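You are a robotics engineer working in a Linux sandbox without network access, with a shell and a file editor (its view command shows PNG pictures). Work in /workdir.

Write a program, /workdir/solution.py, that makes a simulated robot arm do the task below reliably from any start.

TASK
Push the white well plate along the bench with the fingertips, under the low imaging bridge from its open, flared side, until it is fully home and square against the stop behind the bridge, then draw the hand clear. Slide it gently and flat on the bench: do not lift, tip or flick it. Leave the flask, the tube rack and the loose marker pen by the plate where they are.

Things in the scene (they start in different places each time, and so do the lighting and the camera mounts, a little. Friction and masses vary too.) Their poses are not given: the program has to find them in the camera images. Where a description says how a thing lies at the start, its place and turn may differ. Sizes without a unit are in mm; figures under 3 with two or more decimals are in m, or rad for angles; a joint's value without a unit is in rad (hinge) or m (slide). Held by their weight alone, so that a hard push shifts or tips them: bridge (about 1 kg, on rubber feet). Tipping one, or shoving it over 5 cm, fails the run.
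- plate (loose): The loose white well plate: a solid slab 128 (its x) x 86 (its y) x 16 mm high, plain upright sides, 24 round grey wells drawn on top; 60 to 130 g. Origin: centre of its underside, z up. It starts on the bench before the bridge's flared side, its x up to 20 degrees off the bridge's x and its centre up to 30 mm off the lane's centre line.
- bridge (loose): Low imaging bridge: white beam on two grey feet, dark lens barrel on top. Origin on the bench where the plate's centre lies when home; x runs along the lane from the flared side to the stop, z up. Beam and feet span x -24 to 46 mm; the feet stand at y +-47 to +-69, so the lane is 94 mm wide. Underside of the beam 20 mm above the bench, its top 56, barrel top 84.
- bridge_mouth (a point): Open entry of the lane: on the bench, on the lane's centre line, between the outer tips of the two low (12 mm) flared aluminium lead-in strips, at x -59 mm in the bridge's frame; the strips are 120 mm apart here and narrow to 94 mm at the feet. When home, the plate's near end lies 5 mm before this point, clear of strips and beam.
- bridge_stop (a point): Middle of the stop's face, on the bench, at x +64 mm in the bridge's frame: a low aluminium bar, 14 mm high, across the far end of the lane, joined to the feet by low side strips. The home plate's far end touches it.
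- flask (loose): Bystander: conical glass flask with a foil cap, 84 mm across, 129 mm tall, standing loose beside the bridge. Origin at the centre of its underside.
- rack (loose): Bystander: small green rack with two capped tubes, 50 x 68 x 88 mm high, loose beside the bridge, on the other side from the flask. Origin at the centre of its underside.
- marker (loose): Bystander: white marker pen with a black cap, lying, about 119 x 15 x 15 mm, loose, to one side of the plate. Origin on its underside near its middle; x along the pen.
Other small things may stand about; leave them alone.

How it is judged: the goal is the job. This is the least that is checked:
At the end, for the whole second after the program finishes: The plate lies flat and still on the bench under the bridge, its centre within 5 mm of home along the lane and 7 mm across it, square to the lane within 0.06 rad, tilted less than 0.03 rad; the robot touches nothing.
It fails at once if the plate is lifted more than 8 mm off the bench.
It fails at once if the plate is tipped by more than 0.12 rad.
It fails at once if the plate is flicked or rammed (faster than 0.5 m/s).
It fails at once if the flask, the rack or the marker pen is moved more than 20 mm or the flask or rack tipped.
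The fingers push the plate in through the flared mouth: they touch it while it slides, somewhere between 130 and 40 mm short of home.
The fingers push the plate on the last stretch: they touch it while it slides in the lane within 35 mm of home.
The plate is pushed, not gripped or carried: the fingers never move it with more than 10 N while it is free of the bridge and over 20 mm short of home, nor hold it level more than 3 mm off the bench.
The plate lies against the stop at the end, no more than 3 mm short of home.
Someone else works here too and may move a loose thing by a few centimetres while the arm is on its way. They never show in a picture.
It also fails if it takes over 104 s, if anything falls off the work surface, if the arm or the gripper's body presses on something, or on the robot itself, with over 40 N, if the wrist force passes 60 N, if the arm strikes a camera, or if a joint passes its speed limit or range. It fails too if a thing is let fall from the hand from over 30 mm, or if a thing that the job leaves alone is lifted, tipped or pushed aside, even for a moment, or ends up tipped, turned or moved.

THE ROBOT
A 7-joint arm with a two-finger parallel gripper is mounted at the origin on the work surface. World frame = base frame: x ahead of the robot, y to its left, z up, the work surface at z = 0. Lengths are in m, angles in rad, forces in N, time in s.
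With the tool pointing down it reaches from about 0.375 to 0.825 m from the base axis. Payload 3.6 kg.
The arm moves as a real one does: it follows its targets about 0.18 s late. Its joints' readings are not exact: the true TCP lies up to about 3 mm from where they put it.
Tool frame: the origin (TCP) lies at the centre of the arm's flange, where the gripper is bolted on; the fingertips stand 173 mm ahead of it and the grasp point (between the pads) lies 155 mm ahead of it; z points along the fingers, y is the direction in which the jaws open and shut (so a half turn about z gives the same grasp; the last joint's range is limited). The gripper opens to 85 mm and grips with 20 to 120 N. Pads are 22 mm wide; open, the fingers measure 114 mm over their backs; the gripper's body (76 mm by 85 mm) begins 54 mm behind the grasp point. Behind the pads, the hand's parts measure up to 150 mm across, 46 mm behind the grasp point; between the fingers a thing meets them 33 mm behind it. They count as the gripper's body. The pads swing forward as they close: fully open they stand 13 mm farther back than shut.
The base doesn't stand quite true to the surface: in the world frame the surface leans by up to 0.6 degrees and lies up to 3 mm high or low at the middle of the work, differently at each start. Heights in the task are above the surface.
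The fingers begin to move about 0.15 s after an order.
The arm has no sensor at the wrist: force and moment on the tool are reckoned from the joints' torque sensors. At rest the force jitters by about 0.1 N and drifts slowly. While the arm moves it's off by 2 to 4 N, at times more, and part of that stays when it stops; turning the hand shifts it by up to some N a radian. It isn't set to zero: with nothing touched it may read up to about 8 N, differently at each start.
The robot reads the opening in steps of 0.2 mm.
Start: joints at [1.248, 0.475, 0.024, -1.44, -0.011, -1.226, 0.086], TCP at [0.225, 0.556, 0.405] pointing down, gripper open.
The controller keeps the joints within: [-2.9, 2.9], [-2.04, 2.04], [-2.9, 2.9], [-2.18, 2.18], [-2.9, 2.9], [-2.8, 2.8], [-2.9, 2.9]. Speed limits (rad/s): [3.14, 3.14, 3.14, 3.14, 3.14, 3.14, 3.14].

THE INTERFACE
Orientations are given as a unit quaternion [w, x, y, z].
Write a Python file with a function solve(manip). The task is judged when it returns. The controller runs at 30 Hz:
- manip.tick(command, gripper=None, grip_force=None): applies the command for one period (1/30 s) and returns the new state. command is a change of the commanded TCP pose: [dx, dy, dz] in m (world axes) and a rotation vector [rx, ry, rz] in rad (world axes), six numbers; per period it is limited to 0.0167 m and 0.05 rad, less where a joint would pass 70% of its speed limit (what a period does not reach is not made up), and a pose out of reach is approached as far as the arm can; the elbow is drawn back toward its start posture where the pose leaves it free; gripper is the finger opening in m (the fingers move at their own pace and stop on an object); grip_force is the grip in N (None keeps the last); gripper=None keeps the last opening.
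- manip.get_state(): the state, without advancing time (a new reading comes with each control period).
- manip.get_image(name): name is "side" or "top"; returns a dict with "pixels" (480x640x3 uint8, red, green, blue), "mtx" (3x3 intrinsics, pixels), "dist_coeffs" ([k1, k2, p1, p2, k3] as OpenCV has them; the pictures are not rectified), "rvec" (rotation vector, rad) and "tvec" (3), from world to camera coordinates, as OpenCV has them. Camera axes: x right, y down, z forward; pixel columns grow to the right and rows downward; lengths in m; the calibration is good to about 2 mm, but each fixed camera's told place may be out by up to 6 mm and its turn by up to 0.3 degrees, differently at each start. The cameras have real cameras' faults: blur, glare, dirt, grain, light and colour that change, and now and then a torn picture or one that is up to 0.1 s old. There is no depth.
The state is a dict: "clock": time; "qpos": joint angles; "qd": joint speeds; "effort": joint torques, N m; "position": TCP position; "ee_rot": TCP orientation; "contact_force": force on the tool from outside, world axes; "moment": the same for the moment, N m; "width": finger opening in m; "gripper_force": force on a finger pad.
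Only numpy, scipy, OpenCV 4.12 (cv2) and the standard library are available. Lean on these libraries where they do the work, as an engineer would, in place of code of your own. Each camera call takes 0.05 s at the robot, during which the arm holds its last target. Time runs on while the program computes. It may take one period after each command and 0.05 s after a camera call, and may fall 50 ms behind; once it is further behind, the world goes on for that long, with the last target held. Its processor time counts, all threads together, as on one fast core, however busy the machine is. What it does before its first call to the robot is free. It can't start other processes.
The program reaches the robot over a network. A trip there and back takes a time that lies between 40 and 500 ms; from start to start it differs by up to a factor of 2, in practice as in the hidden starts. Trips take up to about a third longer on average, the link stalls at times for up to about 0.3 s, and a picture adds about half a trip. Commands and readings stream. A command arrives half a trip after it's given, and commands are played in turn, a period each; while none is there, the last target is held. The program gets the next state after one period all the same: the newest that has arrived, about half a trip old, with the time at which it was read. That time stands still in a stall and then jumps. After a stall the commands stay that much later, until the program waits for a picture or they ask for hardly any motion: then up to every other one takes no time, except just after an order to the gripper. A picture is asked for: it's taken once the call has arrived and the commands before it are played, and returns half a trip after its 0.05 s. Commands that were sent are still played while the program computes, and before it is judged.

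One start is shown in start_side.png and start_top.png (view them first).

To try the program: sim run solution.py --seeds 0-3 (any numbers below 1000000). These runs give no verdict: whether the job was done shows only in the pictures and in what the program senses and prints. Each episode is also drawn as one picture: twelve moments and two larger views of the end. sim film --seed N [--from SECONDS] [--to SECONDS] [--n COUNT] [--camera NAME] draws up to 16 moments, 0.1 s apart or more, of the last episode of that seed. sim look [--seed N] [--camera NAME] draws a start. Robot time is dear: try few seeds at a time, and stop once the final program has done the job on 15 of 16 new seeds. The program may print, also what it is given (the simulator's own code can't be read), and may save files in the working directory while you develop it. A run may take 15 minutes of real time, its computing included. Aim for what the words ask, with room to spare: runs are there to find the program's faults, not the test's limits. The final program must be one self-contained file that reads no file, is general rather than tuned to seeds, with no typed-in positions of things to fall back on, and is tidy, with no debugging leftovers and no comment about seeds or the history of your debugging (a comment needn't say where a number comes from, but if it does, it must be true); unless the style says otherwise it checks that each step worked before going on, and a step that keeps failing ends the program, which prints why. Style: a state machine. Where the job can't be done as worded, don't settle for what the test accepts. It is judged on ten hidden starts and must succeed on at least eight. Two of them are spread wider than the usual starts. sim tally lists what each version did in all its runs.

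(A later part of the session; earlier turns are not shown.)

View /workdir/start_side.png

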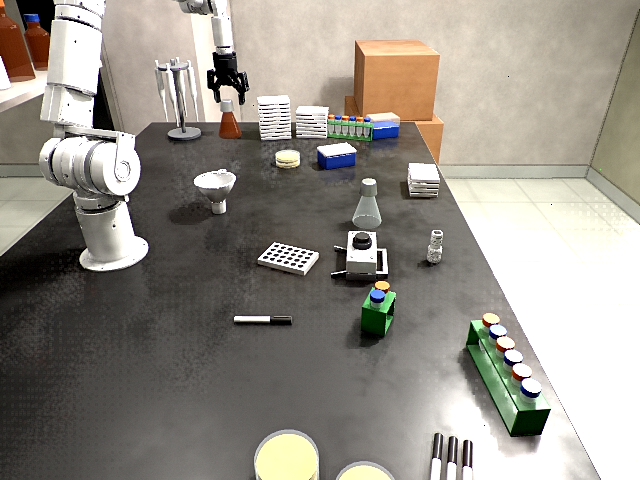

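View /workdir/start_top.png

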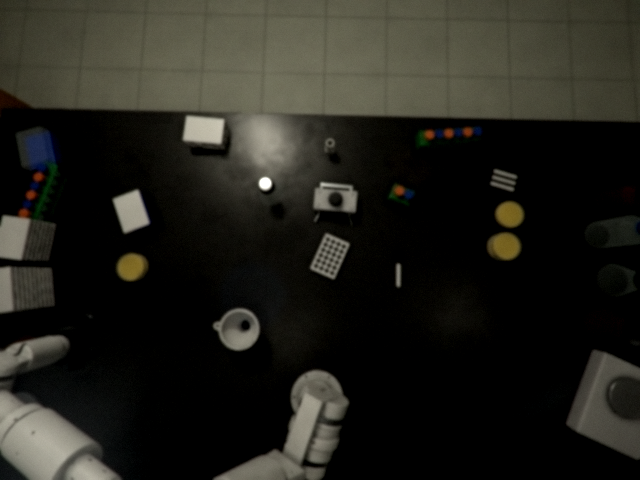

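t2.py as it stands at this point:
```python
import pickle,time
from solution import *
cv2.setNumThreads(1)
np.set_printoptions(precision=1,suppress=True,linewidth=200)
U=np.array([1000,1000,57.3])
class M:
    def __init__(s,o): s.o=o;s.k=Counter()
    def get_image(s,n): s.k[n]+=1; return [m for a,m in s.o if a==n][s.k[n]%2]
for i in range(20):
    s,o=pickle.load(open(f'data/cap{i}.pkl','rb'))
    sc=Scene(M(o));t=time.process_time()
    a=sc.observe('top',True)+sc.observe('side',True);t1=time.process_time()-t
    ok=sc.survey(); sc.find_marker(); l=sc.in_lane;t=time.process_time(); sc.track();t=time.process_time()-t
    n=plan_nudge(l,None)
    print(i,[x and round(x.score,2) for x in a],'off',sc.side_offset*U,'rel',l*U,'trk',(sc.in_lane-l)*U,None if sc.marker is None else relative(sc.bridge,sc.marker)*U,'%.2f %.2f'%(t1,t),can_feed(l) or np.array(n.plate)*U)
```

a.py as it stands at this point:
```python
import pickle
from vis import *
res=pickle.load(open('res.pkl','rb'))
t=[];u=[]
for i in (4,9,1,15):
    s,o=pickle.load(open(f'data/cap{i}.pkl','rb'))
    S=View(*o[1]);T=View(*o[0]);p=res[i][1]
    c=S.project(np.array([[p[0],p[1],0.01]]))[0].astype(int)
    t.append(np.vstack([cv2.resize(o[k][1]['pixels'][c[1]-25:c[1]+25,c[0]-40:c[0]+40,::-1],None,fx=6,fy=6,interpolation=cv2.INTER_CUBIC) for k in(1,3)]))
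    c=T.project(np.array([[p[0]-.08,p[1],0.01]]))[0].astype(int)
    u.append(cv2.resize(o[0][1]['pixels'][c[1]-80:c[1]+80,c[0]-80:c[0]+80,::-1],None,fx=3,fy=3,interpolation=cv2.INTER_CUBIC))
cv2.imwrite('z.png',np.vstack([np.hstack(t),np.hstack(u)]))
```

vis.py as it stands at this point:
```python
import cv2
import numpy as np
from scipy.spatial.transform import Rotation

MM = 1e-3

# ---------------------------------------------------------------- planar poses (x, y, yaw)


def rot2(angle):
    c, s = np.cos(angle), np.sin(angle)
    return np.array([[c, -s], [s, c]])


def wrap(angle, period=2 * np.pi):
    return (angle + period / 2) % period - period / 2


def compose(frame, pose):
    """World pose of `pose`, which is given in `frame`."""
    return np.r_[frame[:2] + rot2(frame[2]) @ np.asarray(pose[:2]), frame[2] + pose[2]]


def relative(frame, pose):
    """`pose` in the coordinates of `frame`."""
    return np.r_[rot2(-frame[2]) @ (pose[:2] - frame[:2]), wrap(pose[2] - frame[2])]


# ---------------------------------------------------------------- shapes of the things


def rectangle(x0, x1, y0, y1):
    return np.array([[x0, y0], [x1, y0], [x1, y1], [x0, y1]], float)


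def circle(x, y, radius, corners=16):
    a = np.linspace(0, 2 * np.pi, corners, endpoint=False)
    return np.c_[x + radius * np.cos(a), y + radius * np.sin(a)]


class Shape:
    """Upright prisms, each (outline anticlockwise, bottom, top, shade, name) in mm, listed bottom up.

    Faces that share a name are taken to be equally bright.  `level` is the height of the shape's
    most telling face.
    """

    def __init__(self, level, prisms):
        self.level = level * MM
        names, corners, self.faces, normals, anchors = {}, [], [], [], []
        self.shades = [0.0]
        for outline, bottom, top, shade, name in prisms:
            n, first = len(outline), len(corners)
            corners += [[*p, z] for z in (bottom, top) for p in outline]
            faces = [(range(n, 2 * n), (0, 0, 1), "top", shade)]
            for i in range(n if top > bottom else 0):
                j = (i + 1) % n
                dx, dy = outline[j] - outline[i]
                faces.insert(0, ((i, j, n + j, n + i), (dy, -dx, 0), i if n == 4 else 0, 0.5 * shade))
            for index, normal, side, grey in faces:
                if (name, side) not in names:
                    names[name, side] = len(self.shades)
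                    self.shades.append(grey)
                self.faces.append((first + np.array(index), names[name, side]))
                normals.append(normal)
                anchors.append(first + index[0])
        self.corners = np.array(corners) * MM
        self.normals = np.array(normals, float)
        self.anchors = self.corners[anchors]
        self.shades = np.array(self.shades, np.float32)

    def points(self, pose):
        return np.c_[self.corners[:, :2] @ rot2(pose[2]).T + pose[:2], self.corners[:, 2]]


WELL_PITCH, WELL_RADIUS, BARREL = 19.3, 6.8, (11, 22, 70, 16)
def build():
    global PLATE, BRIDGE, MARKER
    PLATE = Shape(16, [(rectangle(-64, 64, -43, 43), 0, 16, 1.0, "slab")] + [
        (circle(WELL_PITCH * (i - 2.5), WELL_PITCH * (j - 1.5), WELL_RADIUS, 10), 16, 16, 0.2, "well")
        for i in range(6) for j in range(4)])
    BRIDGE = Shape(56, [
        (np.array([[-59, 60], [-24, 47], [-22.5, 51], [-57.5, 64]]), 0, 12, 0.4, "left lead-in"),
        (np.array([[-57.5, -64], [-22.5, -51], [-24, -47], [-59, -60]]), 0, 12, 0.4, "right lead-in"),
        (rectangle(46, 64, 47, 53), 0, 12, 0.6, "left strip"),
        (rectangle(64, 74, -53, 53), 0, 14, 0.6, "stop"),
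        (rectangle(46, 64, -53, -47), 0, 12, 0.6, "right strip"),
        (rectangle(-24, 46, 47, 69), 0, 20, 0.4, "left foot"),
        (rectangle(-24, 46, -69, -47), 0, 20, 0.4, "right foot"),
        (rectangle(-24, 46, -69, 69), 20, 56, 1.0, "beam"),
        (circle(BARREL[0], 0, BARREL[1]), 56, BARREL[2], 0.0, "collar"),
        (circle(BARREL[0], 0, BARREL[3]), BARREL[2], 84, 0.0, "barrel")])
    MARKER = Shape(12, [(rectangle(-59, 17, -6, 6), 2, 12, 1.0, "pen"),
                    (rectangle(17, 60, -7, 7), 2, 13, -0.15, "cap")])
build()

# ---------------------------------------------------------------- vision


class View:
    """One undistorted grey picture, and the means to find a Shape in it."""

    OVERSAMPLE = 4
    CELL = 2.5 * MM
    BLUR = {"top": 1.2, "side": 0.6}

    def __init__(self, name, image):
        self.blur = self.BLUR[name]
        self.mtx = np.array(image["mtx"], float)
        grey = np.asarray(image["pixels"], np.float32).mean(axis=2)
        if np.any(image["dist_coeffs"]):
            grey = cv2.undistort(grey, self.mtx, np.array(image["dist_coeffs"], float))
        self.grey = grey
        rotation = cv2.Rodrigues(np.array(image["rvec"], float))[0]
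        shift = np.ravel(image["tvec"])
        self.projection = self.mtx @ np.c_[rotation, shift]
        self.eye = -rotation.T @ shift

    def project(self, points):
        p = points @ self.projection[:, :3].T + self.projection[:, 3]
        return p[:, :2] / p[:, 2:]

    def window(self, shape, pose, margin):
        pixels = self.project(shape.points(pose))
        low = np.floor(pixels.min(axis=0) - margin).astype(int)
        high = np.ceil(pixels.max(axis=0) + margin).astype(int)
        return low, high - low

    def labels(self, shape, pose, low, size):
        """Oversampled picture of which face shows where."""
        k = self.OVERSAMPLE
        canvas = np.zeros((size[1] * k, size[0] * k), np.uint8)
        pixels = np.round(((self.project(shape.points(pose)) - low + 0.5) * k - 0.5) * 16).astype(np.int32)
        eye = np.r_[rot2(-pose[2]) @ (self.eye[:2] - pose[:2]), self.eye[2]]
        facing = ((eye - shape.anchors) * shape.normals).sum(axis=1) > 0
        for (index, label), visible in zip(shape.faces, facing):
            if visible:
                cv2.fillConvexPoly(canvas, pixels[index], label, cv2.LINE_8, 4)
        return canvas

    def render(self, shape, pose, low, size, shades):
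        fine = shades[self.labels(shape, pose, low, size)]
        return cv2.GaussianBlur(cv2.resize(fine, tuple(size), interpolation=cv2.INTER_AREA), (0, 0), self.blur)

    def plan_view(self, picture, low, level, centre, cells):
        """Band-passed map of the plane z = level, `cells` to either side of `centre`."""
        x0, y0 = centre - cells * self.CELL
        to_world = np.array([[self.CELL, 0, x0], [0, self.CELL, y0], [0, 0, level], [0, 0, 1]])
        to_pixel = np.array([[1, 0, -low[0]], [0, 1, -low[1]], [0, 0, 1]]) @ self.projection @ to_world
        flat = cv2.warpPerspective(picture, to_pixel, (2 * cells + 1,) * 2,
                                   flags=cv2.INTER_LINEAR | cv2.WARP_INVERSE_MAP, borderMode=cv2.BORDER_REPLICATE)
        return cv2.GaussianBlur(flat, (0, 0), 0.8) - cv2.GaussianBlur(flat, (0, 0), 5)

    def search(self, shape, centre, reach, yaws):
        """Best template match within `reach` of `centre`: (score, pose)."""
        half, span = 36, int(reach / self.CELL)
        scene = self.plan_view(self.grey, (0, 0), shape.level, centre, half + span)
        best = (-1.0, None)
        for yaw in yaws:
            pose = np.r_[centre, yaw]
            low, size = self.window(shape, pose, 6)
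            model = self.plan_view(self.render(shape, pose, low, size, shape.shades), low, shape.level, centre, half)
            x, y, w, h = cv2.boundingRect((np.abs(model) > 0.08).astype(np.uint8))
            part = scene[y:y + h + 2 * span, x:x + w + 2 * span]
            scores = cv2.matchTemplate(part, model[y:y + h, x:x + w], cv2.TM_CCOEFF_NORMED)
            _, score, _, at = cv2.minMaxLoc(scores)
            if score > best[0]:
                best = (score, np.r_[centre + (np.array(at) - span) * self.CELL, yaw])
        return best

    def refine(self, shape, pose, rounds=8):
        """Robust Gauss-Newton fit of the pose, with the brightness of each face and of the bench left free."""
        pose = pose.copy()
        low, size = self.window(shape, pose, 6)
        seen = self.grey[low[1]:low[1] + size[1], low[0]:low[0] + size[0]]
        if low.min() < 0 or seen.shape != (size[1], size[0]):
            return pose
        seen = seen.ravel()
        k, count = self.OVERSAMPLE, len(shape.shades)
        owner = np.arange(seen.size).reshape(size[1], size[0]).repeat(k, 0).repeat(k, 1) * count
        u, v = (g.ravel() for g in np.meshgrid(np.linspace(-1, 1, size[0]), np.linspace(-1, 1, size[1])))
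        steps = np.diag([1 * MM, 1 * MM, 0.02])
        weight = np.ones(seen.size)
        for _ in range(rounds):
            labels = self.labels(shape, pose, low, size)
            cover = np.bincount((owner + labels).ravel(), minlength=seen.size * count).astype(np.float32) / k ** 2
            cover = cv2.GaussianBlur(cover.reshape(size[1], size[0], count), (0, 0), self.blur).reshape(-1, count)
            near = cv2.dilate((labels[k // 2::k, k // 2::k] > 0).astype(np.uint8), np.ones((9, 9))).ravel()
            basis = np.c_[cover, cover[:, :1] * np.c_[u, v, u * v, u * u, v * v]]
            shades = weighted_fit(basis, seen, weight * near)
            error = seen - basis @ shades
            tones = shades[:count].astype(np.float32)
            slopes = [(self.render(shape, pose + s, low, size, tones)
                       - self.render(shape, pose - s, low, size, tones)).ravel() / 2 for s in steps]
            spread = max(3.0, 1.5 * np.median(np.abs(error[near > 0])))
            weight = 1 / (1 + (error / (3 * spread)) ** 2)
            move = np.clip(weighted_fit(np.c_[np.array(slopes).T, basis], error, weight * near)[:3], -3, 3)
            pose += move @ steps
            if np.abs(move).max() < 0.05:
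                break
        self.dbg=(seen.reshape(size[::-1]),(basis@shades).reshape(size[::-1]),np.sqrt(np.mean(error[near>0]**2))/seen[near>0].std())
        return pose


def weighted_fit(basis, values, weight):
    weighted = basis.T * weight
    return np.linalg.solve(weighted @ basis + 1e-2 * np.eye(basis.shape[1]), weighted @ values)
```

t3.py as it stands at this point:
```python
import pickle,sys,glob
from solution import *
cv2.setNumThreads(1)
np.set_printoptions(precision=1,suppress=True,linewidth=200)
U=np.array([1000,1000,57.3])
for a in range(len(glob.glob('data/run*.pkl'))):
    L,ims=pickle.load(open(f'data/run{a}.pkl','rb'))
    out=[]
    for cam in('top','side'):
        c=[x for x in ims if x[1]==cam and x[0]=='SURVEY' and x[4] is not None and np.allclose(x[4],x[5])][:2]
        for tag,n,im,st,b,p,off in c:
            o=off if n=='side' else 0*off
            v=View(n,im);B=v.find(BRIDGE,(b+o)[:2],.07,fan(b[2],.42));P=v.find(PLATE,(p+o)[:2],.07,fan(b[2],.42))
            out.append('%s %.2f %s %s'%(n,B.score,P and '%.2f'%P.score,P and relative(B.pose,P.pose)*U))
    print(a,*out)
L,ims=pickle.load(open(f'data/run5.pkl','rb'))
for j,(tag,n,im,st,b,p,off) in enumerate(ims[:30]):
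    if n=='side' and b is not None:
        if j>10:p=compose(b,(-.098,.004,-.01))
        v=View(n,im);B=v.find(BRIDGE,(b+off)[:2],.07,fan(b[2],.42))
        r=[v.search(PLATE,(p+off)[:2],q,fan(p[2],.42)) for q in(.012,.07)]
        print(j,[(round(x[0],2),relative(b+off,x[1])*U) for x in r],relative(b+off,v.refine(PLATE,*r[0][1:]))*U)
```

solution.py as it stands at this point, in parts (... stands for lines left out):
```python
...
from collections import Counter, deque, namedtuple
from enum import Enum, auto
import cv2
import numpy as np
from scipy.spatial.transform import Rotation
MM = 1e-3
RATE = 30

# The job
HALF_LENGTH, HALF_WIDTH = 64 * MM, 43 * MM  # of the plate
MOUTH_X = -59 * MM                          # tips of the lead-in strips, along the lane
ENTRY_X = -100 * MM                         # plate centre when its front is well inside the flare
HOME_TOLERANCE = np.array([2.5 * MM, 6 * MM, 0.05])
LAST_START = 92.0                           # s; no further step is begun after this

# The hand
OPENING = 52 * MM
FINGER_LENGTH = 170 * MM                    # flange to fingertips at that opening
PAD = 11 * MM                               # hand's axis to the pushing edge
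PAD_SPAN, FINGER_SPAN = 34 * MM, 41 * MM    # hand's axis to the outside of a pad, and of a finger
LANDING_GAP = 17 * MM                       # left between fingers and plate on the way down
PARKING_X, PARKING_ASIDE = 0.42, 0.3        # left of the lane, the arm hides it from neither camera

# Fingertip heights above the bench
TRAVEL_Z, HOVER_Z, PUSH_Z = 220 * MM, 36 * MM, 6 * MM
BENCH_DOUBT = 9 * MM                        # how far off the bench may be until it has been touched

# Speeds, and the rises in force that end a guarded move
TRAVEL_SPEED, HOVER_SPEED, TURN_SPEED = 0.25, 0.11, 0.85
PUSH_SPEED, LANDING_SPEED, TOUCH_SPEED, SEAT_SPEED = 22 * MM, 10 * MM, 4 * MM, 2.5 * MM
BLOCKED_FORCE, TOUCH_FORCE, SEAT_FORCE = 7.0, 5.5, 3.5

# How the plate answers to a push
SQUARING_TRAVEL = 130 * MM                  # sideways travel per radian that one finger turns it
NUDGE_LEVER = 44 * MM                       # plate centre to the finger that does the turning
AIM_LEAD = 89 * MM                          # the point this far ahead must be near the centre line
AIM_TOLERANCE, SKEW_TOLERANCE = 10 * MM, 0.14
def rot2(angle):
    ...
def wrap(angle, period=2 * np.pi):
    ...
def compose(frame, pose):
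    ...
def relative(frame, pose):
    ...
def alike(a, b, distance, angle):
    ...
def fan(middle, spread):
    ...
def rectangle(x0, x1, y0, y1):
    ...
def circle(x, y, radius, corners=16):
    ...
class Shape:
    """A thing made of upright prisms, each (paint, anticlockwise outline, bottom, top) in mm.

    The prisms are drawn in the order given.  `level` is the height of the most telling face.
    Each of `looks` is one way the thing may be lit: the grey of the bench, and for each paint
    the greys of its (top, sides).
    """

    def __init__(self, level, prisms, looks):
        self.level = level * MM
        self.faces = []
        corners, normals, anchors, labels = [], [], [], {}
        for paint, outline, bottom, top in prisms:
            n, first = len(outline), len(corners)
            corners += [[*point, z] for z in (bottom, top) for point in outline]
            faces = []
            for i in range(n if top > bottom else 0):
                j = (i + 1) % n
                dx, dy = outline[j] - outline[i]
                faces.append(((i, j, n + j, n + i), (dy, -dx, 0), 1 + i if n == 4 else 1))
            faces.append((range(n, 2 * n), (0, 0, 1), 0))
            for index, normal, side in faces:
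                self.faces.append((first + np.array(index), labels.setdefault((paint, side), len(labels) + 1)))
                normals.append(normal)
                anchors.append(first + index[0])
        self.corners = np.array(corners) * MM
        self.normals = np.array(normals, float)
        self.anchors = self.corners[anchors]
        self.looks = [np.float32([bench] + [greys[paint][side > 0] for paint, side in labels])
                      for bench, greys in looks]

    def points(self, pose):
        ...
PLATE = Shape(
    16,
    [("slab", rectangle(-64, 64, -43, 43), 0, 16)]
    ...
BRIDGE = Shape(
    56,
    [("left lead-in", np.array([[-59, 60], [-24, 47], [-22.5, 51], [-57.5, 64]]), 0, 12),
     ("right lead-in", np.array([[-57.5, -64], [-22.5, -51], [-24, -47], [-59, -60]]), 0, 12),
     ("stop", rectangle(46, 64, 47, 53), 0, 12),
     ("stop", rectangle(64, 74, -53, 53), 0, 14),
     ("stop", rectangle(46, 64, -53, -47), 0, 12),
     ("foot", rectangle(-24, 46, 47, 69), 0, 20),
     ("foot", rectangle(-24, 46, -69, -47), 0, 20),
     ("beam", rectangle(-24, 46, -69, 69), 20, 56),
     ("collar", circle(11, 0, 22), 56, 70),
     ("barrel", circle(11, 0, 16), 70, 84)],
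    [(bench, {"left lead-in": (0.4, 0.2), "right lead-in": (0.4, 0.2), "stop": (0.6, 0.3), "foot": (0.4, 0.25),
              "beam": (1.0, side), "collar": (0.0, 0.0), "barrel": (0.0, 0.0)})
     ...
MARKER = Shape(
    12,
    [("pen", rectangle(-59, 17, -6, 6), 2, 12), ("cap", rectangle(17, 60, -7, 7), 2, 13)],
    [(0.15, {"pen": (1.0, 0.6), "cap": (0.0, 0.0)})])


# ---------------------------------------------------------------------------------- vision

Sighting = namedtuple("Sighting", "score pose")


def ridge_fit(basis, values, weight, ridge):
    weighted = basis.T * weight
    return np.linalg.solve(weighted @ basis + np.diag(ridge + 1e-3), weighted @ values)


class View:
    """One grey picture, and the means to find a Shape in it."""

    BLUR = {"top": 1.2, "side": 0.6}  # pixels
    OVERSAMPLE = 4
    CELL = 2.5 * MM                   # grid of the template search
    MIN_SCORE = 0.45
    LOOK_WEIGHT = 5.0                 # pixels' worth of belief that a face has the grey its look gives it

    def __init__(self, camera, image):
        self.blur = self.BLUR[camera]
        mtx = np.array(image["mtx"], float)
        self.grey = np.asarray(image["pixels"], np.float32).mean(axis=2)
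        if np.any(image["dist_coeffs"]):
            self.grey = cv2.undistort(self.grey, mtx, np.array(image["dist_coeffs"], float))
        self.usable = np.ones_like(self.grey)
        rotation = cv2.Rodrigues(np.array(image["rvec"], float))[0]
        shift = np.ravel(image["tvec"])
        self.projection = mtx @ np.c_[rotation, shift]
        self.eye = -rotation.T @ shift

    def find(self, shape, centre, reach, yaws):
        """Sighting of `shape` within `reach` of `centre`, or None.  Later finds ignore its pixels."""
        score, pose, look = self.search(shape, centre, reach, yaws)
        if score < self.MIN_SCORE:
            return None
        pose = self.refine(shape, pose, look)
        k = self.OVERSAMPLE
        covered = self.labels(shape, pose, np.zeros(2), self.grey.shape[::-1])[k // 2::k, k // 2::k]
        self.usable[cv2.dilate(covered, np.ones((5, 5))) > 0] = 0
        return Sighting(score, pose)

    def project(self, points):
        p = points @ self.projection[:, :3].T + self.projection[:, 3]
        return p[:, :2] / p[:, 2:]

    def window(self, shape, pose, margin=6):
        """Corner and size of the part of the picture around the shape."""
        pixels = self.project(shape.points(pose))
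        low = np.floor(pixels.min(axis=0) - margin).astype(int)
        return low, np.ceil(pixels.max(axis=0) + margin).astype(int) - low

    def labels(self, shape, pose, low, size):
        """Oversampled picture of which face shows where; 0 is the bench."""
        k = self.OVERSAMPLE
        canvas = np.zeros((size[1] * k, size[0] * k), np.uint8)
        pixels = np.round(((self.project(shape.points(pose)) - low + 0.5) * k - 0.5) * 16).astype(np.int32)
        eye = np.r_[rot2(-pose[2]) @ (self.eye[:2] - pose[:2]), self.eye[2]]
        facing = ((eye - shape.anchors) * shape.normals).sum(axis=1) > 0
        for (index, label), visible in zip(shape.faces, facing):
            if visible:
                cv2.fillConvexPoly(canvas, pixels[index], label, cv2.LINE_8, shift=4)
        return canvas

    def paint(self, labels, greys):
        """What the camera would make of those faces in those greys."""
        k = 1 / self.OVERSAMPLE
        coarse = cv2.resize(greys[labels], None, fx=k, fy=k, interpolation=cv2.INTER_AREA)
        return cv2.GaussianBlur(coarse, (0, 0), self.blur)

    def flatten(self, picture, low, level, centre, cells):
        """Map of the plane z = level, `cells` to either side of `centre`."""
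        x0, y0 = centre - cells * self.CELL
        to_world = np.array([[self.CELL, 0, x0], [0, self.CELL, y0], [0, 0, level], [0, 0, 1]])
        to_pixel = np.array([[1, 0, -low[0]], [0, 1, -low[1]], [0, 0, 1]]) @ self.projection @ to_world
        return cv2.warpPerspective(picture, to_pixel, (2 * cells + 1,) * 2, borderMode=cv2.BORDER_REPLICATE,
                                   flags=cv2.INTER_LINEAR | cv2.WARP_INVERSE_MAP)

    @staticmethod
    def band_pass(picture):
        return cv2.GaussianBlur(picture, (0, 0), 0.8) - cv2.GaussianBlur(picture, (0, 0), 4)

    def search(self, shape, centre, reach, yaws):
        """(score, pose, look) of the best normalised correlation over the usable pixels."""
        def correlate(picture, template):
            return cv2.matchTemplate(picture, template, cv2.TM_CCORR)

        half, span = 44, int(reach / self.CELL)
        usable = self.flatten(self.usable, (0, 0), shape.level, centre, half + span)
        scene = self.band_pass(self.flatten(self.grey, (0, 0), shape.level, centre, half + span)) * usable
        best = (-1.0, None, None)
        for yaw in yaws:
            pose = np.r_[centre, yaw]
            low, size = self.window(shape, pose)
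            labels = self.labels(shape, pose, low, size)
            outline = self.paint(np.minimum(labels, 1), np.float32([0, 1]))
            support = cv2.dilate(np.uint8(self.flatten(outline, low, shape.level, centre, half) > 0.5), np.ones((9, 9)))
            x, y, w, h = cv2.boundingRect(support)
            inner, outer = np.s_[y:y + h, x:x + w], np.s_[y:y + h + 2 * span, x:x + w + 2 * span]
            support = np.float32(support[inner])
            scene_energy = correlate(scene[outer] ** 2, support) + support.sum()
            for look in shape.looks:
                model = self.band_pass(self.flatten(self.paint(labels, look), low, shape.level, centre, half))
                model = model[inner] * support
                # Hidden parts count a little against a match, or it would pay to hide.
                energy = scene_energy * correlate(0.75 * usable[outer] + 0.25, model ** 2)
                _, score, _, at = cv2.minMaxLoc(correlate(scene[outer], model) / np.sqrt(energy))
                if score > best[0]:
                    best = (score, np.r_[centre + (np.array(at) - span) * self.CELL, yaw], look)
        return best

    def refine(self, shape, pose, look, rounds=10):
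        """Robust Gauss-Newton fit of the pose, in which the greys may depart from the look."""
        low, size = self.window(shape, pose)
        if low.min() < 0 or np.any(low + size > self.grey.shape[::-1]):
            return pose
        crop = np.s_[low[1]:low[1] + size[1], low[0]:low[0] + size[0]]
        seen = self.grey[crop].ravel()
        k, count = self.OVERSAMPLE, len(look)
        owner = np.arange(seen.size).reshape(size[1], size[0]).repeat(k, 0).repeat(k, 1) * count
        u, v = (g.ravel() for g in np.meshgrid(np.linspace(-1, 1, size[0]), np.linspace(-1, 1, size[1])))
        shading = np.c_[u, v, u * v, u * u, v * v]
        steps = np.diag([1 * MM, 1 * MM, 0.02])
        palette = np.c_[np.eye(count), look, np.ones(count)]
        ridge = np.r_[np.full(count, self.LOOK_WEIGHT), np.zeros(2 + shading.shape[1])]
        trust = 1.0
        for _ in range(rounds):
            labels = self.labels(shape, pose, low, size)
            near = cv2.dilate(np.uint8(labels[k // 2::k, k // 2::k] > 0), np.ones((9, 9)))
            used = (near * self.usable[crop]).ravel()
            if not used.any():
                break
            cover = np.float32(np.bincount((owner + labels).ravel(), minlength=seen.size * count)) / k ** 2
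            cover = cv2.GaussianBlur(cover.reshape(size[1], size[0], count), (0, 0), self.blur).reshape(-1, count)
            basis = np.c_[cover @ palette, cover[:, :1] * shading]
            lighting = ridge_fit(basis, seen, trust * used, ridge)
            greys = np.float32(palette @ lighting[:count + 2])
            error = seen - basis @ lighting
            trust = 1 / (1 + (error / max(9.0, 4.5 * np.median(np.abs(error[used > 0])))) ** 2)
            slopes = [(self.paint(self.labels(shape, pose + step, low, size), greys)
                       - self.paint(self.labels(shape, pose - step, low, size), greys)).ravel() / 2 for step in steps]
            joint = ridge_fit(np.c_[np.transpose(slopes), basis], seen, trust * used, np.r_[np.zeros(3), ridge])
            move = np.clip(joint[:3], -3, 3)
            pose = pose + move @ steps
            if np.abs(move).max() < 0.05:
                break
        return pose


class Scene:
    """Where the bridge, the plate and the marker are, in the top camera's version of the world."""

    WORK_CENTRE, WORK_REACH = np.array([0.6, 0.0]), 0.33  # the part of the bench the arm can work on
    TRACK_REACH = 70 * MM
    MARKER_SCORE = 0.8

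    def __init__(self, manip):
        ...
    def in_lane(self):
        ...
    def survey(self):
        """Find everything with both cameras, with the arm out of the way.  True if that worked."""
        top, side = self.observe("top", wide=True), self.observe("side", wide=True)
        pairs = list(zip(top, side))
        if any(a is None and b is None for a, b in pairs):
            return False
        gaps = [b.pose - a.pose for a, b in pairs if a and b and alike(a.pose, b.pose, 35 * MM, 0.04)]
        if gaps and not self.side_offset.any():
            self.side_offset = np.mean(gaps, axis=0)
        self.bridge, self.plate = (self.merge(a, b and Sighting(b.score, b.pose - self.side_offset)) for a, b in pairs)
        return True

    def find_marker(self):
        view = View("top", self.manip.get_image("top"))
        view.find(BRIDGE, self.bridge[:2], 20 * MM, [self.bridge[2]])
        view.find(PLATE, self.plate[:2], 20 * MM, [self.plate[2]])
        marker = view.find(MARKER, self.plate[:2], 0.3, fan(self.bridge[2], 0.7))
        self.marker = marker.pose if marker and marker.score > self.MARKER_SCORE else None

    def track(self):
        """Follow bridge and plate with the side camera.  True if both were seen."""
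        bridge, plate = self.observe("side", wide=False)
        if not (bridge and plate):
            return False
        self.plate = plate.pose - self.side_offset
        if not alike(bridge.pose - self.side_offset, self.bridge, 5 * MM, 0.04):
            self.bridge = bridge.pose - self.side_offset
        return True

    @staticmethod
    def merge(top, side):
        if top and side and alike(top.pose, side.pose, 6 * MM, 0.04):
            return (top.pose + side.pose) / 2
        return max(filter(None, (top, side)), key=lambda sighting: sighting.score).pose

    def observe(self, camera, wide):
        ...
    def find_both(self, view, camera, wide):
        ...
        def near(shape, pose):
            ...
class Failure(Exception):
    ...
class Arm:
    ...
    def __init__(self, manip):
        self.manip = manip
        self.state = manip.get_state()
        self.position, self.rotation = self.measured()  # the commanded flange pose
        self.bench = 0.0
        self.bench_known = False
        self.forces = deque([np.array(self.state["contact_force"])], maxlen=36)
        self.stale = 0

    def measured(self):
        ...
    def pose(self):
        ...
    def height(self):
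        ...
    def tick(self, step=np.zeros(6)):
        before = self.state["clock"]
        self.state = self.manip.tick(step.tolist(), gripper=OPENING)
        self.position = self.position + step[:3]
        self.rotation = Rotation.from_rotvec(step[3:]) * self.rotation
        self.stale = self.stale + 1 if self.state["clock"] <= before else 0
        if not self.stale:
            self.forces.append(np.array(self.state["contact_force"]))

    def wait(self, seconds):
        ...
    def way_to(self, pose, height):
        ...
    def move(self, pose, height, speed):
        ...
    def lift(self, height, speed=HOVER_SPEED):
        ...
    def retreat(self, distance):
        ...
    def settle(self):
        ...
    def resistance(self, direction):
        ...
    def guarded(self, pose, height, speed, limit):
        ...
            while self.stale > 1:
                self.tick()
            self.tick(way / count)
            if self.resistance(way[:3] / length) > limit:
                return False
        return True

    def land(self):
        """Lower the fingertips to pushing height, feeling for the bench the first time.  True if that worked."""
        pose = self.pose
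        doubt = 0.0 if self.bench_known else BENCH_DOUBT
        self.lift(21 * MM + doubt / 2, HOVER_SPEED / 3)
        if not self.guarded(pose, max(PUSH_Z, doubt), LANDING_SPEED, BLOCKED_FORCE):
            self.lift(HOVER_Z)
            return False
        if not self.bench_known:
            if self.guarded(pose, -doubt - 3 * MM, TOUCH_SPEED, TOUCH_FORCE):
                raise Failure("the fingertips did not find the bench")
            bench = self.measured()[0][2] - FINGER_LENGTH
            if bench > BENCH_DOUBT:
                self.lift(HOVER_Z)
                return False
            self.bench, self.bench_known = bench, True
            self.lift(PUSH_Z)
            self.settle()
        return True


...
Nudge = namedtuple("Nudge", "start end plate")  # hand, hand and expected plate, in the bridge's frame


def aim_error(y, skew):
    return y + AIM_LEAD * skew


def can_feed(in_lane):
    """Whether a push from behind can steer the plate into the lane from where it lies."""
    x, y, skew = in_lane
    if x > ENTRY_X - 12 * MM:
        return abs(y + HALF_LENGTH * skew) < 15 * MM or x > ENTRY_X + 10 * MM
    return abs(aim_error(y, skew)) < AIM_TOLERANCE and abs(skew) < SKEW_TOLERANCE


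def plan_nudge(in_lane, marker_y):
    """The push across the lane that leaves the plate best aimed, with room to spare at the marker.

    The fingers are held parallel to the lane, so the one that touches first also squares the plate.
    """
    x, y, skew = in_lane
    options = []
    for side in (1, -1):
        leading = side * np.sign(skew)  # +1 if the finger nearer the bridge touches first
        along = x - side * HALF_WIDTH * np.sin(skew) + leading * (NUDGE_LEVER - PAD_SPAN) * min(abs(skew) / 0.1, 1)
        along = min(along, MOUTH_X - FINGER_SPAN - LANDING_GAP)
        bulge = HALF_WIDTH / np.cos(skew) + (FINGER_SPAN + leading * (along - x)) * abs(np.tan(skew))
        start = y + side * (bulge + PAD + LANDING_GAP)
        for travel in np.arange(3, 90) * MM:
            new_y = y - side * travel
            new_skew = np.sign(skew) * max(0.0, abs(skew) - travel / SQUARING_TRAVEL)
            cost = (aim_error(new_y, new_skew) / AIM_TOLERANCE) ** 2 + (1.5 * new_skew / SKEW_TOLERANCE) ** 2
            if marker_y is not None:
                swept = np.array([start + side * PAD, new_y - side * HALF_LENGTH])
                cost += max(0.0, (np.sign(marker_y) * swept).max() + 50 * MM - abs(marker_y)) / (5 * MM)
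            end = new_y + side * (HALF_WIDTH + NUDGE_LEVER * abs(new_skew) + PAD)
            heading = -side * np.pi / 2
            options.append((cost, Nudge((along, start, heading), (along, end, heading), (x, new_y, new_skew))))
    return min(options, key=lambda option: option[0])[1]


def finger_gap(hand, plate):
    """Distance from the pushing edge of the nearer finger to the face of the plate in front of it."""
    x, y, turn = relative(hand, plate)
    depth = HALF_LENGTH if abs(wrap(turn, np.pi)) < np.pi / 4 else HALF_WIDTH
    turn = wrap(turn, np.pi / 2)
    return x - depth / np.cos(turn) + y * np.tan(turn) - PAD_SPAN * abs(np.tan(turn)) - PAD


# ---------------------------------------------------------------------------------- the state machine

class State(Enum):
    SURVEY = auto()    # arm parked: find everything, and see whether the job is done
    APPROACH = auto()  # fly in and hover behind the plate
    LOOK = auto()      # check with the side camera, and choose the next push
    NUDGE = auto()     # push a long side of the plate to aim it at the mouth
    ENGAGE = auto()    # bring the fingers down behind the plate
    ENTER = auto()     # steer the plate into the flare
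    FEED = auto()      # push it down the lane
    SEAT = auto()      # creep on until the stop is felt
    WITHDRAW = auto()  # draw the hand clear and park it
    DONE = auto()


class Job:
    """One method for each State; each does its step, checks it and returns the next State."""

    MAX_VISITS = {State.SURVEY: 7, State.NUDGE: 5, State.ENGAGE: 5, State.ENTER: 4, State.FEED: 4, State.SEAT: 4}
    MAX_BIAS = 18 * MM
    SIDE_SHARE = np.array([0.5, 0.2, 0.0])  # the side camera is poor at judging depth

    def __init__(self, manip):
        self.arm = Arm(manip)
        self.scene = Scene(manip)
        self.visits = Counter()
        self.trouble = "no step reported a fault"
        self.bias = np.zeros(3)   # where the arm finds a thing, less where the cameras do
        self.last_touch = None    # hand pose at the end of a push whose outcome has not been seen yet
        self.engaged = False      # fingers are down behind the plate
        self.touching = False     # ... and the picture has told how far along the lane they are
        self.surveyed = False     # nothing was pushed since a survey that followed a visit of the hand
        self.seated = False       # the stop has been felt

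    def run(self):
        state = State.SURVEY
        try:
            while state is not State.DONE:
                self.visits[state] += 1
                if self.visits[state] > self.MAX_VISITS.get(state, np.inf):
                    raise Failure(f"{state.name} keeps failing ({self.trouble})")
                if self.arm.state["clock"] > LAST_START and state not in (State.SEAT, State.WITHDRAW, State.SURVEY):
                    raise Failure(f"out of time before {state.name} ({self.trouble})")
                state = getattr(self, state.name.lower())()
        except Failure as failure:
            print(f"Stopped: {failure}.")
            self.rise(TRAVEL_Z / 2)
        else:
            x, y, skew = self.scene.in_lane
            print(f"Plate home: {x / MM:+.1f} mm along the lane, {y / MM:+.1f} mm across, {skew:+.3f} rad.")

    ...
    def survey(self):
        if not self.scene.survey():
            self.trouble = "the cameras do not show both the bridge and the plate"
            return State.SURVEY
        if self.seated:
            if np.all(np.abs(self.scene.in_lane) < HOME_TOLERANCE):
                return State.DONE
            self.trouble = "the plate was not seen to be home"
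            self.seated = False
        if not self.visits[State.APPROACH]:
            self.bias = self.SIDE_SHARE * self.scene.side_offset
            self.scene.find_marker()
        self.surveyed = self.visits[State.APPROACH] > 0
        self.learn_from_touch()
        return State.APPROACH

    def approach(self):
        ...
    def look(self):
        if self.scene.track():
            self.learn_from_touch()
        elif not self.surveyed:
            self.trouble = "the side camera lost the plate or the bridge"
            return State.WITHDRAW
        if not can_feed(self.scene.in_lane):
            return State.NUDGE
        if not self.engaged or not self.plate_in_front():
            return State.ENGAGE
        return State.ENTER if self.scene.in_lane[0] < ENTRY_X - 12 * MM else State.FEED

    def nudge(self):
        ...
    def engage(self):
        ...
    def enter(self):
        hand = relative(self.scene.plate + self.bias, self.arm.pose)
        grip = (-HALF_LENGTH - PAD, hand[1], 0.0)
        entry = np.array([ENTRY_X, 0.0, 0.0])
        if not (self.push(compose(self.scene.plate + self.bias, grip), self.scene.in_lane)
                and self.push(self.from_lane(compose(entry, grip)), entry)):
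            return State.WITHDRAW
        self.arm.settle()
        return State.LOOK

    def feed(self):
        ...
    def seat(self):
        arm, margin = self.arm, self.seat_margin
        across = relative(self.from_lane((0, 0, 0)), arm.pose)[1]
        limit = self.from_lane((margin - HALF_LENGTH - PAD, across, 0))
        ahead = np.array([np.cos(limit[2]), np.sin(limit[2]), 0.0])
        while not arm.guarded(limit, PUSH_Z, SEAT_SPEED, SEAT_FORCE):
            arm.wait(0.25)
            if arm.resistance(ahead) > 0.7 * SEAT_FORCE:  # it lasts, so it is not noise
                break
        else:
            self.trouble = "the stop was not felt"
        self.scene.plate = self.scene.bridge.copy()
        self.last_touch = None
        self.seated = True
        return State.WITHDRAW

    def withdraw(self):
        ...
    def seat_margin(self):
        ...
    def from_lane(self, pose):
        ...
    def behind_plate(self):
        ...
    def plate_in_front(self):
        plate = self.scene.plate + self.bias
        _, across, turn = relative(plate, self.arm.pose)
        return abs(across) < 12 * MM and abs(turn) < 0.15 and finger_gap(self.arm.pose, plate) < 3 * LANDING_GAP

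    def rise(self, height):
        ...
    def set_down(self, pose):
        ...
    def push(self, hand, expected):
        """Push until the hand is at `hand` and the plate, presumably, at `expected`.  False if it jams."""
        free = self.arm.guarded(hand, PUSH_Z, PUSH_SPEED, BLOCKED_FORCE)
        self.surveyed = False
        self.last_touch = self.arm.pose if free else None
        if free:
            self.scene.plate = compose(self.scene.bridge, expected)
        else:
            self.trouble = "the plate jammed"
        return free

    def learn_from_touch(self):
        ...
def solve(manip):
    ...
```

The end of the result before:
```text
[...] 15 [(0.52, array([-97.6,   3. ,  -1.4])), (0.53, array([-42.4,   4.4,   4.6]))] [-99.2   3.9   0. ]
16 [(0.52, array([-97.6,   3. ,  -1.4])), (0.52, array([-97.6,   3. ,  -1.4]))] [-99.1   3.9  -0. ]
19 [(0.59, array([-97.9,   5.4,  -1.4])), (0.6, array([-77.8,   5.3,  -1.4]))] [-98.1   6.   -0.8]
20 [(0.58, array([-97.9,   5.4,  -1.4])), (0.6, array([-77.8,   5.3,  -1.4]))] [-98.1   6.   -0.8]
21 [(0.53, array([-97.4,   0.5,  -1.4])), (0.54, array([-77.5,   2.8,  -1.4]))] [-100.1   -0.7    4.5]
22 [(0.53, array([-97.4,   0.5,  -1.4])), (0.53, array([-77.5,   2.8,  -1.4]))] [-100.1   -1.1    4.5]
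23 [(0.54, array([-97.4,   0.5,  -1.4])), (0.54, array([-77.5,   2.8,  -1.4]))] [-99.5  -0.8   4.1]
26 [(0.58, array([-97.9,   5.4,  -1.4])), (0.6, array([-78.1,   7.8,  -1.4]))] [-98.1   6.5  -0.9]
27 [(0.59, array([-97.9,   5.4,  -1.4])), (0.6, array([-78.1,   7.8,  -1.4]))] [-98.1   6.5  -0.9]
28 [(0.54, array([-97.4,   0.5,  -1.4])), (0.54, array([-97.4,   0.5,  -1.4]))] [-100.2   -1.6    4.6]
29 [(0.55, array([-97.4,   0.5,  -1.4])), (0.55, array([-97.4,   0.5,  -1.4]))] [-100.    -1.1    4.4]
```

```bash
cd /workdir; python3 - <<'E'
s=open('solution.py').read()
def rep(a,b):
    global s
    assert s.count(a)==1,a
    s=s.replace(a,b)
def between(a,b,new):
    global s
    i=s.index(a);j=s.index(b,i);s=s[:i]+new+s[j:]
between('def ridge_fit','class View','''def weighted_fit(basis, values, weight):
    weighted = basis.T * weight
    return np.linalg.solve(weighted @ basis + 1e-2 * np.eye(basis.shape[1]), weighted @ values)


''')
between("    LOOK_WEIGHT","\n    def __init__","")
rep("score, pose, look = self.search(","score, pose = self.search(")
rep("self.refine(shape, pose, look)","self.refine(shape, pose)")
rep('''        """(score, pose, look) of the best normalised correlation over the usable pixels."""''',
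'''        """Best normalised correlation over the usable pixels; a close call goes to the match at `centre`."""''')
rep("        best = (-1.0, None, None)\n","""        offsets = np.arange(-span, span + 1) * self.CELL
        handicap = 0.1 * np.clip(np.hypot(*np.meshgrid(offsets, offsets)) / (10 * MM) - 1, 0, 1)
        matches = []
""")
between("                _, score, _, at = cv2.minMaxLoc","    def refine",'''                scores = correlate(scene[outer], model) / np.sqrt(energy)
                _, rank, _, (i, j) = cv2.minMaxLoc(scores - handicap)
                matches.append((rank, Sighting(scores[j, i], pose + (offsets[i], offsets[j], 0))))
        return max(matches, key=lambda match: match[0])[1]

''')
rep('''def refine(self, shape, pose, look, rounds=10):
        """Robust Gauss-Newton fit of the pose, in which the greys may depart from the look."""''','''def refine(self, shape, pose, rounds=10):
        """Robust Gauss-Newton fit of the pose, with the greys of the faces and the bench left free."""''')
rep("self.OVERSAMPLE, len(look)","self.OVERSAMPLE, len(shape.looks[0])")
between("        palette = ","        trust = 1.0","")
between("            basis = np.c_[cover @ palette","            trust = 1 /",'''            basis = np.c_[cover, cover[:, :1] * shading]
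            greys = np.float32(weighted_fit(basis, seen, trust * used))
            error = seen - basis @ greys
''')
between("            joint = ridge_fit","            pose = pose + move",'''            move = np.clip(weighted_fit(np.c_[np.transpose(slopes), basis], error, trust * used)[:3], -3, 3)
''')
rep("    MARKER_SCORE = 0.8\n","    CLEAR_SCORE = 0.7                                     # a match this good is believed wherever it is\n    MARKER_SCORE = 0.8\n")
rep('''for a, b in pairs)
        return True
''','''for a, b in pairs)
        if all(side) and self.in_lane[0] > MOUTH_X:  # from above, the beam hides too much of the plate
            self.plate = compose(self.bridge, relative(side[0].pose, side[1].pose))
        return True
''')
between("    def track(self)","    @staticmethod\n    def merge",'''    def track(self, pushed):
        """Follow bridge and plate with the side camera.  False if it leaves either in doubt.

        A faint match is believed only near where the thing should be, and it replaces the plate's
        pose only if that is a mere forecast because the plate was `pushed`.
        """
        bridge, plate = self.observe("side", wide=False)
        if not (bridge and plate):
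            return False
        bridge_pose, plate_pose = bridge.pose - self.side_offset, plate.pose - self.side_offset
        bridge_moved = not alike(bridge_pose, self.bridge, 6 * MM, 0.04)
        plate_moved = not alike(plate_pose, self.plate, 15 * MM, 0.15)
        if bridge_moved and bridge.score < self.CLEAR_SCORE or plate_moved and plate.score < self.CLEAR_SCORE:
            return False
        if bridge_moved:
            self.bridge = bridge_pose
        if pushed or plate.score >= self.CLEAR_SCORE:
            self.plate = plate_pose
        return True

''')
rep("if self.scene.track():","if self.scene.track(pushed=self.last_touch is not None):")
rep('''    def land(self):''','''    def slide(self, pose, speed, limit):
        """A guarded move at pushing height that goes on after a force that does not last."""
        way = self.way_to(pose, PUSH_Z)[:3]
        while not self.guarded(pose, PUSH_Z, speed, limit):
            self.wait(0.25)
            if self.resistance(way / np.linalg.norm(way)) > 0.75 * limit:
                return False
        return True

    def land(self):''')
between("        ahead = np.array([np.cos(limit[2])",'            self.trouble = "the stop was',"        if arm.slide(limit, SEAT_SPEED, SEAT_FORCE):\n")
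rep("self.arm.guarded(hand, PUSH_Z, PUSH_SPEED, BLOCKED_FORCE)","self.arm.slide(hand, PUSH_SPEED, JAM_FORCE)")
rep("LANDING_SPEED, BLOCKED_FORCE)","LANDING_SPEED, TOUCH_FORCE)")
rep("BLOCKED_FORCE, TOUCH_FORCE, SEAT_FORCE = 7.0, 5.5, 3.5","TOUCH_FORCE, JAM_FORCE, SEAT_FORCE = 5.5, 4.2, 3.3  # the bridge starts to slide at little more than 5 N")
rep("22 * MM, 10 * MM, 4 * MM, 2.5 * MM","22 * MM, 8 * MM, 3.5 * MM, 2 * MM")
rep('''HOME_TOLERANCE = np.array([2.5 * MM, 6 * MM, 0.05])
LAST_START = 92.0                           # s; no further step is begun after this
''','''DEADLINE = 97.0                             # s; leaves time to draw the hand clear
''')
rep('''        before = self.state["clock"]
''','''        before = self.state["clock"]
        if before > self.deadline:
            self.deadline = np.inf
            raise Failure("time has run out")
''')
rep("        self.stale = 0\n","        self.stale = 0\n        self.deadline = DEADLINE\n")
between('''                if self.arm.state["clock"] > LAST_START''',"                state = getattr","")
rep('''raise Failure(f"{state.name} keeps failing ({self.trouble})")''','''raise Failure(f"{state.name} keeps failing")''')
rep('''print(f"Stopped: {failure}.")''','''print(f"Stopped: {failure} (last fault: {self.trouble}).")''')
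rep('self.trouble = "no step reported a fault"','self.trouble = "none"')
rep("if np.all(np.abs(self.scene.in_lane) < HOME_TOLERANCE):","if is_home(self.scene.in_lane):")
rep('''def can_feed(''','''def is_home(in_lane):
    """The stop holds the plate back, so a sighting a little past home is an error of the camera."""
    x, y, skew = in_lane
    return -2.5 * MM < x < 8 * MM and abs(y) < 6 * MM and abs(skew) < 0.05


def can_feed(''')
rep("State.SEAT: 4}","State.SEAT: 2}")
rep('''            heading = -side * np.pi / 2
            options.append((cost, Nudge((along, start, heading), (along, end, heading), (x, new_y, new_skew))))''','''            new_x = x - side * HALF_WIDTH * (skew - new_skew)
            options.append((cost, Nudge((along, start, heading), (along, end, heading), (new_x, new_y, new_skew))))''')
rep("        leading = side","        heading = -side * np.pi / 2\n        leading = side")
rep("entry = np.array([ENTRY_X, 0.0, 0.0])","entry = np.array([max(ENTRY_X, self.scene.in_lane[0] + 40 * MM), 0.0, 0.0])")
rep("abs(across) < 12 * MM","abs(across) < 15 * MM")
open('solution.py','w').write(s)
E
sed -i 's/\*r\[0\]\[1:\]/r[0][1]/' t3.py; export OMP_NUM_THREADS=1; python3 t3.py | tail -21 | cut -c1-150; sed -i 's/sc.track()/sc.track(True)/' t2.py; python3 t2.py | cut -c1-220 | sed 's/np.float32//g'
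cat > a.py <<'E'
import pickle,glob,numpy as np
for a in range(len(glob.glob('data/run*.pkl'))):
    L,_=pickle.load(open(f'data/run{a}.pkl','rb'));F=np.array([s['contact_force'] for _,_,s in L]);C=np.array([c for _,c,_ in L]);D=np.diff(C,axis=0,prepend=C[:1]);v=np.linalg.norm(D,axis=1)*30000
    m={}
    for k in range(40,len(L)):
        if abs(v[k]-v[k-1])<.01 and v[k]>1:
            ag=-F[k-35:k+1]@D[k]/np.linalg.norm(D[k]);r=ag[-3:].mean()-np.median(ag[:-9])
            key='push' if v[k]>15 and abs(D[k,2])<1e-5 else 'land' if 6<v[k]<11 else 'seat' if L[k][0]=='SEAT' else None
            if key=='seat' and L[min(k+25,len(L)-1)][0]!='SEAT': continue
            if key: m[key]=round(max(m.get(key,0),r),1)
    print(a,{k:float(x) for k,x in m.items()})
E
python3 a.py
```

```text
5 [(np.float32(0.56), array([-180.3,  -11.4,  -19.2])), (np.float32(0.56), array([-180.3,  -11.4,  -19.2]))] [-180.7  -11.1  -18.7]
6 [(np.float32(0.56), array([-180.3,  -11.4,  -19.2])), (np.float32(0.56), array([-180.3,  -11.4,  -19.2]))] [-180.5  -11.4  -18.4]
7 [(np.float32(0.69), array([-189.8,   14.1,   -6.6])), (np.float32(0.69), array([-189.8,   14.1,   -6.6]))] [-190.1   14.1   -7. ]
8 [(np.float32(0.67), array([-190.1,   16.5,   -6.6])), (np.float32(0.67), array([-190.1,   16.5,   -6.6]))] [-190.1   14.5   -7.2]
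9 [(np.float32(0.59), array([-190.1,   14.1,   -7.8])), (np.float32(0.59), array([-190.1,   14.1,   -7.8]))] [-191.3   15.5   -7.3]
10 [(np.float32(0.57), array([-190.1,   14.1,   -7.8])), (np.float32(0.57), array([-190.1,   14.1,   -7.8]))] [-191.2   15.7   -7.5]
11 [(np.float32(0.6), array([-100.1,    2.7,   -1.4])), (np.float32(0.6), array([-100.1,    2.7,   -1.4]))] [-100.8    9.    -2.4]
12 [(np.float32(0.57), array([-97.9,   5.4,  -1.4])), (np.float32(0.57), array([-97.9,   5.4,  -1.4]))] [-99.6   9.3  -2.1]
13 [(np.float32(0.58), array([-97.9,   5.4,  -1.4])), (np.float32(0.58), array([-97.9,   5.4,  -1.4]))] [-99.5   9.1  -2. ]
14 [(np.float32(0.53), array([-97.6,   3. ,  -1.4])), (np.float32(0.53), array([-97.6,   3. ,  -1.4]))] [-99.2   3.    0.2]
15 [(np.float32(0.52), array([-97.6,   3. ,  -1.4])), (np.float32(0.52), array([-97.6,   3. ,  -1.4]))] [-99.5   4.   -0.1]
16 [(np.float32(0.52), array([-97.6,   3. ,  -1.4])), (np.float32(0.52), array([-97.6,   3. ,  -1.4]))] [-99.2   4.   -0.1]
19 [(np.float32(0.59), array([-97.9,   5.4,  -1.4])), (np.float32(0.59), array([-97.9,   5.4,  -1.4]))] [-98.1   6.1  -1. ]
20 [(np.float32(0.58), array([-97.9,   5.4,  -1.4])), (np.float32(0.58), array([-97.9,   5.4,  -1.4]))] [-98.2   6.1  -0.9]
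21 [(np.float32(0.53), array([-97.4,   0.5,  -1.4])), (np.float32(0.53), array([-97.4,   0.5,  -1.4]))] [-100.1   -0.9    4.5]
22 [(np.float32(0.53), array([-97.4,   0.5,  -1.4])), (np.float32(0.53), array([-97.4,   0.5,  -1.4]))] [-100.2   -1.2    4.5]
23 [(np.float32(0.54), array([-97.4,   0.5,  -1.4])), (np.float32(0.54), array([-97.4,   0.5,  -1.4]))] [-99.7  -0.9   4.1]
26 [(np.float32(0.58), array([-97.9,   5.4,  -1.4])), (np.float32(0.58), array([-97.9,   5.4,  -1.4]))] [-98.1   6.6  -0.9]
27 [(np.float32(0.59), array([-97.9,   5.4,  -1.4])), (np.float32(0.59), array([-97.9,   5.4,  -1.4]))] [-98.1   6.6  -0.9]
28 [(np.float32(0.54), array([-97.4,   0.5,  -1.4])), (np.float32(0.54), array([-97.4,   0.5,  -1.4]))] [-100.4   -1.5    4.9]
29 [(np.float32(0.55), array([-97.4,   0.5,  -1.4])), (np.float32(0.55), array([-97.4,   0.5,  -1.4]))] [-100.    -1.     4.5]
0 [(0.91), (0.93), (0.68), (0.77)] off [  7.4 -18.4  -0.9] rel [-174.    -2.6   -3.4] trk [0.2 1.1 0.1] [-180.7 -240.3   -8.3] 1.76 0.50 True
1 [(0.85), (0.87), (0.77), (0.74)] off [-5.9  3.3  0.3] rel [-162.    25.4    9.3] trk [ 0.  -0.  -0.1] [-125.5 -240.    -2.9] 1.61 0.36 [-169.     0.4    0. ]
2 [(0.91), (0.95), (0.61), (0.84)] off [-3.1  1.8  0.3] rel [-166.9   12.9  -18. ] trk [ 0.2 -0.7  0. ] [-117.1 -237.5  -11.4] 1.69 0.46 [-171.9   27.9  -11.3]
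3 [(0.85), (0.94), (0.79), (0.79)] off [ 1.2 -8.3  0.2] rel [-181.4   -5.2  -13.3] trk [ 1.1 -0.7  0.2] [-170.6 -238.1   -7.6] 1.36 0.57 [-187.4   12.8   -5.4]
4 [(0.83), (0.86), (0.64), (0.73)] off [-2.3  5.8  0.8] rel [-183.6   -6.8  -18.3] trk [ 3.1 -7.8 -1.9] [-164.  -242.8  -16.4] 1.47 0.41 [-191.9   18.2   -7.3]
5 [(0.9), (0.86), (0.82), (0.88)] off [-0.2  3.3  0.2] rel [-167.7   -5.9  -13.3] trk [-0.3  0.3 -0.1] [-117.9 -232.2    3.3] 1.33 0.34 [-173.9   13.1   -4.9]
6 [(0.89), (0.93), (0.8), (0.87)] off [ 4.1  8.9 -0.4] rel [-155.7    9.6   -7.1] trk [0.1 0.6 0.1] [-191.5 -247.3   -2.7] 1.43 0.40 True
7 [(0.81), (0.91), (0.77), (0.84)] off [-5.3  7.1  0.2] rel [-178.5   21.4   13.1] trk [0.7 0.4 0.2] [-117.1 -235.2   16.2] 1.19 0.34 [-187.1   -4.6    1.6]
8 [(0.87), (0.96), (0.77), (0.87)] off [-0.6 -5.9 -0.2] rel [-157.9   -5.1   -5.1] trk [0.1 0.3 0.1] [-173.3 -237.     4.8] 1.15 0.32 [-160.5    2.9   -1.6]
9 [(0.67), (0.64), (0.6), (0.75)] off [-11.5  -2.    0.4] rel [-163.9   24.4   16.4] trk [0.8 0.2 0.1] [-150.2 -231.4   10.6] 1.25 0.38 [-174.2   -6.6    2.8]
10 [(0.85), (0.92), (0.77), (0.84)] off [-2.  14.6  0.1] rel [-171.   -20.7   13.6] trk [-0.4  0.5 -0.1] [-181.5 -232.6   13.6] 1.21 0.34 [-162.     6.3    1.7]
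11 [(0.68), (0.61), (0.73), (0.84)] off [7.5 2.5 0.8] rel [-178.6   25.   -16.1] trk [-2.4 -1.4  1. ] [-140.6 -241.5    1.8] 1.95 0.41 [-168.    -7.    -1.9]
12 [(0.7), (0.84), (0.74), (0.85)] off [-10.6   0.    1. ] rel [-175.3  -18.9  -15.5] trk [ 0.7 -0.6 -0. ] [-157.  -236.6  -10.6] 1.56 0.48 [-184.2    8.1   -3.6]
13 [(0.87), (0.93), (0.73), (0.78)] off [-7.9  2.7 -0.4] rel [-184.2   29.8  -20.6] trk [-0.4  1.1 -0.2] [-154.6 -246.6   -0.9] 1.34 0.37 [-171.   -10.2   -3. ]
14 [(0.85), (0.92), (0.71), (0.85)] off [ -1.6 -12.3   0.2] rel [-166.4    2.8    8.5] trk [ 0.8  0.1 -0. ] [-178.1 -239.4   -7.8] 1.44 0.36 [-170.    -8.2    3.6]
15 [(0.82), (0.94), (0.83), (0.84)] off [-1.2 -8.6  0.3] rel [-168.6  -19.6   -7. ] trk [ 0.6  0.7 -0.4] [-165.2 -244.4   14.9] 1.53 0.38 [-173.9    0.4   -0. ]
16 [(0.84), (0.83), (0.82), (0.88)] off [1.2 5.9 0.3] rel [-167.7  -29.4   14.1] trk [ 0.3  0.4 -0.1] [-143.3 -251.5   -7.8] 1.45 0.33 [-157.5    1.6    0.5]
17 [(0.83), (0.87), (0.74), (0.79)] off [ 2.8 -4.6  0.2] rel [-178.5   -7.4    4.8] trk [ 0.3 -0.5  0. ] [-147.3 -238.6  -10.8] 1.32 0.39 True
18 [(0.64), (0.72), (0.64), (0.81)] off [-3.7 13.   0.9] rel [-156.7    1.9    2.9] trk [-0.1  0.1 -0.2] [-131.5 -239.1    4.5] 1.24 0.39 True
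19 [(0.8), (0.96), (0.78), (0.86)] off [-3.1 -1.9  0.5] rel [-175.2   13.5    1.1] trk [-0.  -0.5 -0.1] [-159.4 -239.4   13.6] 1.38 0.43 [-176.    -0.5    0. ]
0 {'land': 0.6, 'push': 1.9, 'seat': 1.6}
1 {'push': 3.4, 'land': 1.5, 'seat': 0.4}
2 {'land': 2.2, 'push': 3.8, 'seat': 1.5}
3 {'land': 1.5, 'push': 1.8, 'seat': 0.9}
4 {'push': 2.1, 'land': 2.0, 'seat': 1.0}
5 {'land': 13.2, 'push': 2.7}
6 {'push': 2.4, 'land': 2.6, 'seat': 1.7}
7 {'land': 2.0, 'push': 3.7, 'seat': 0.9}
8 {'push': 3.3, 'land': 2.1, 'seat': 2.4}
```

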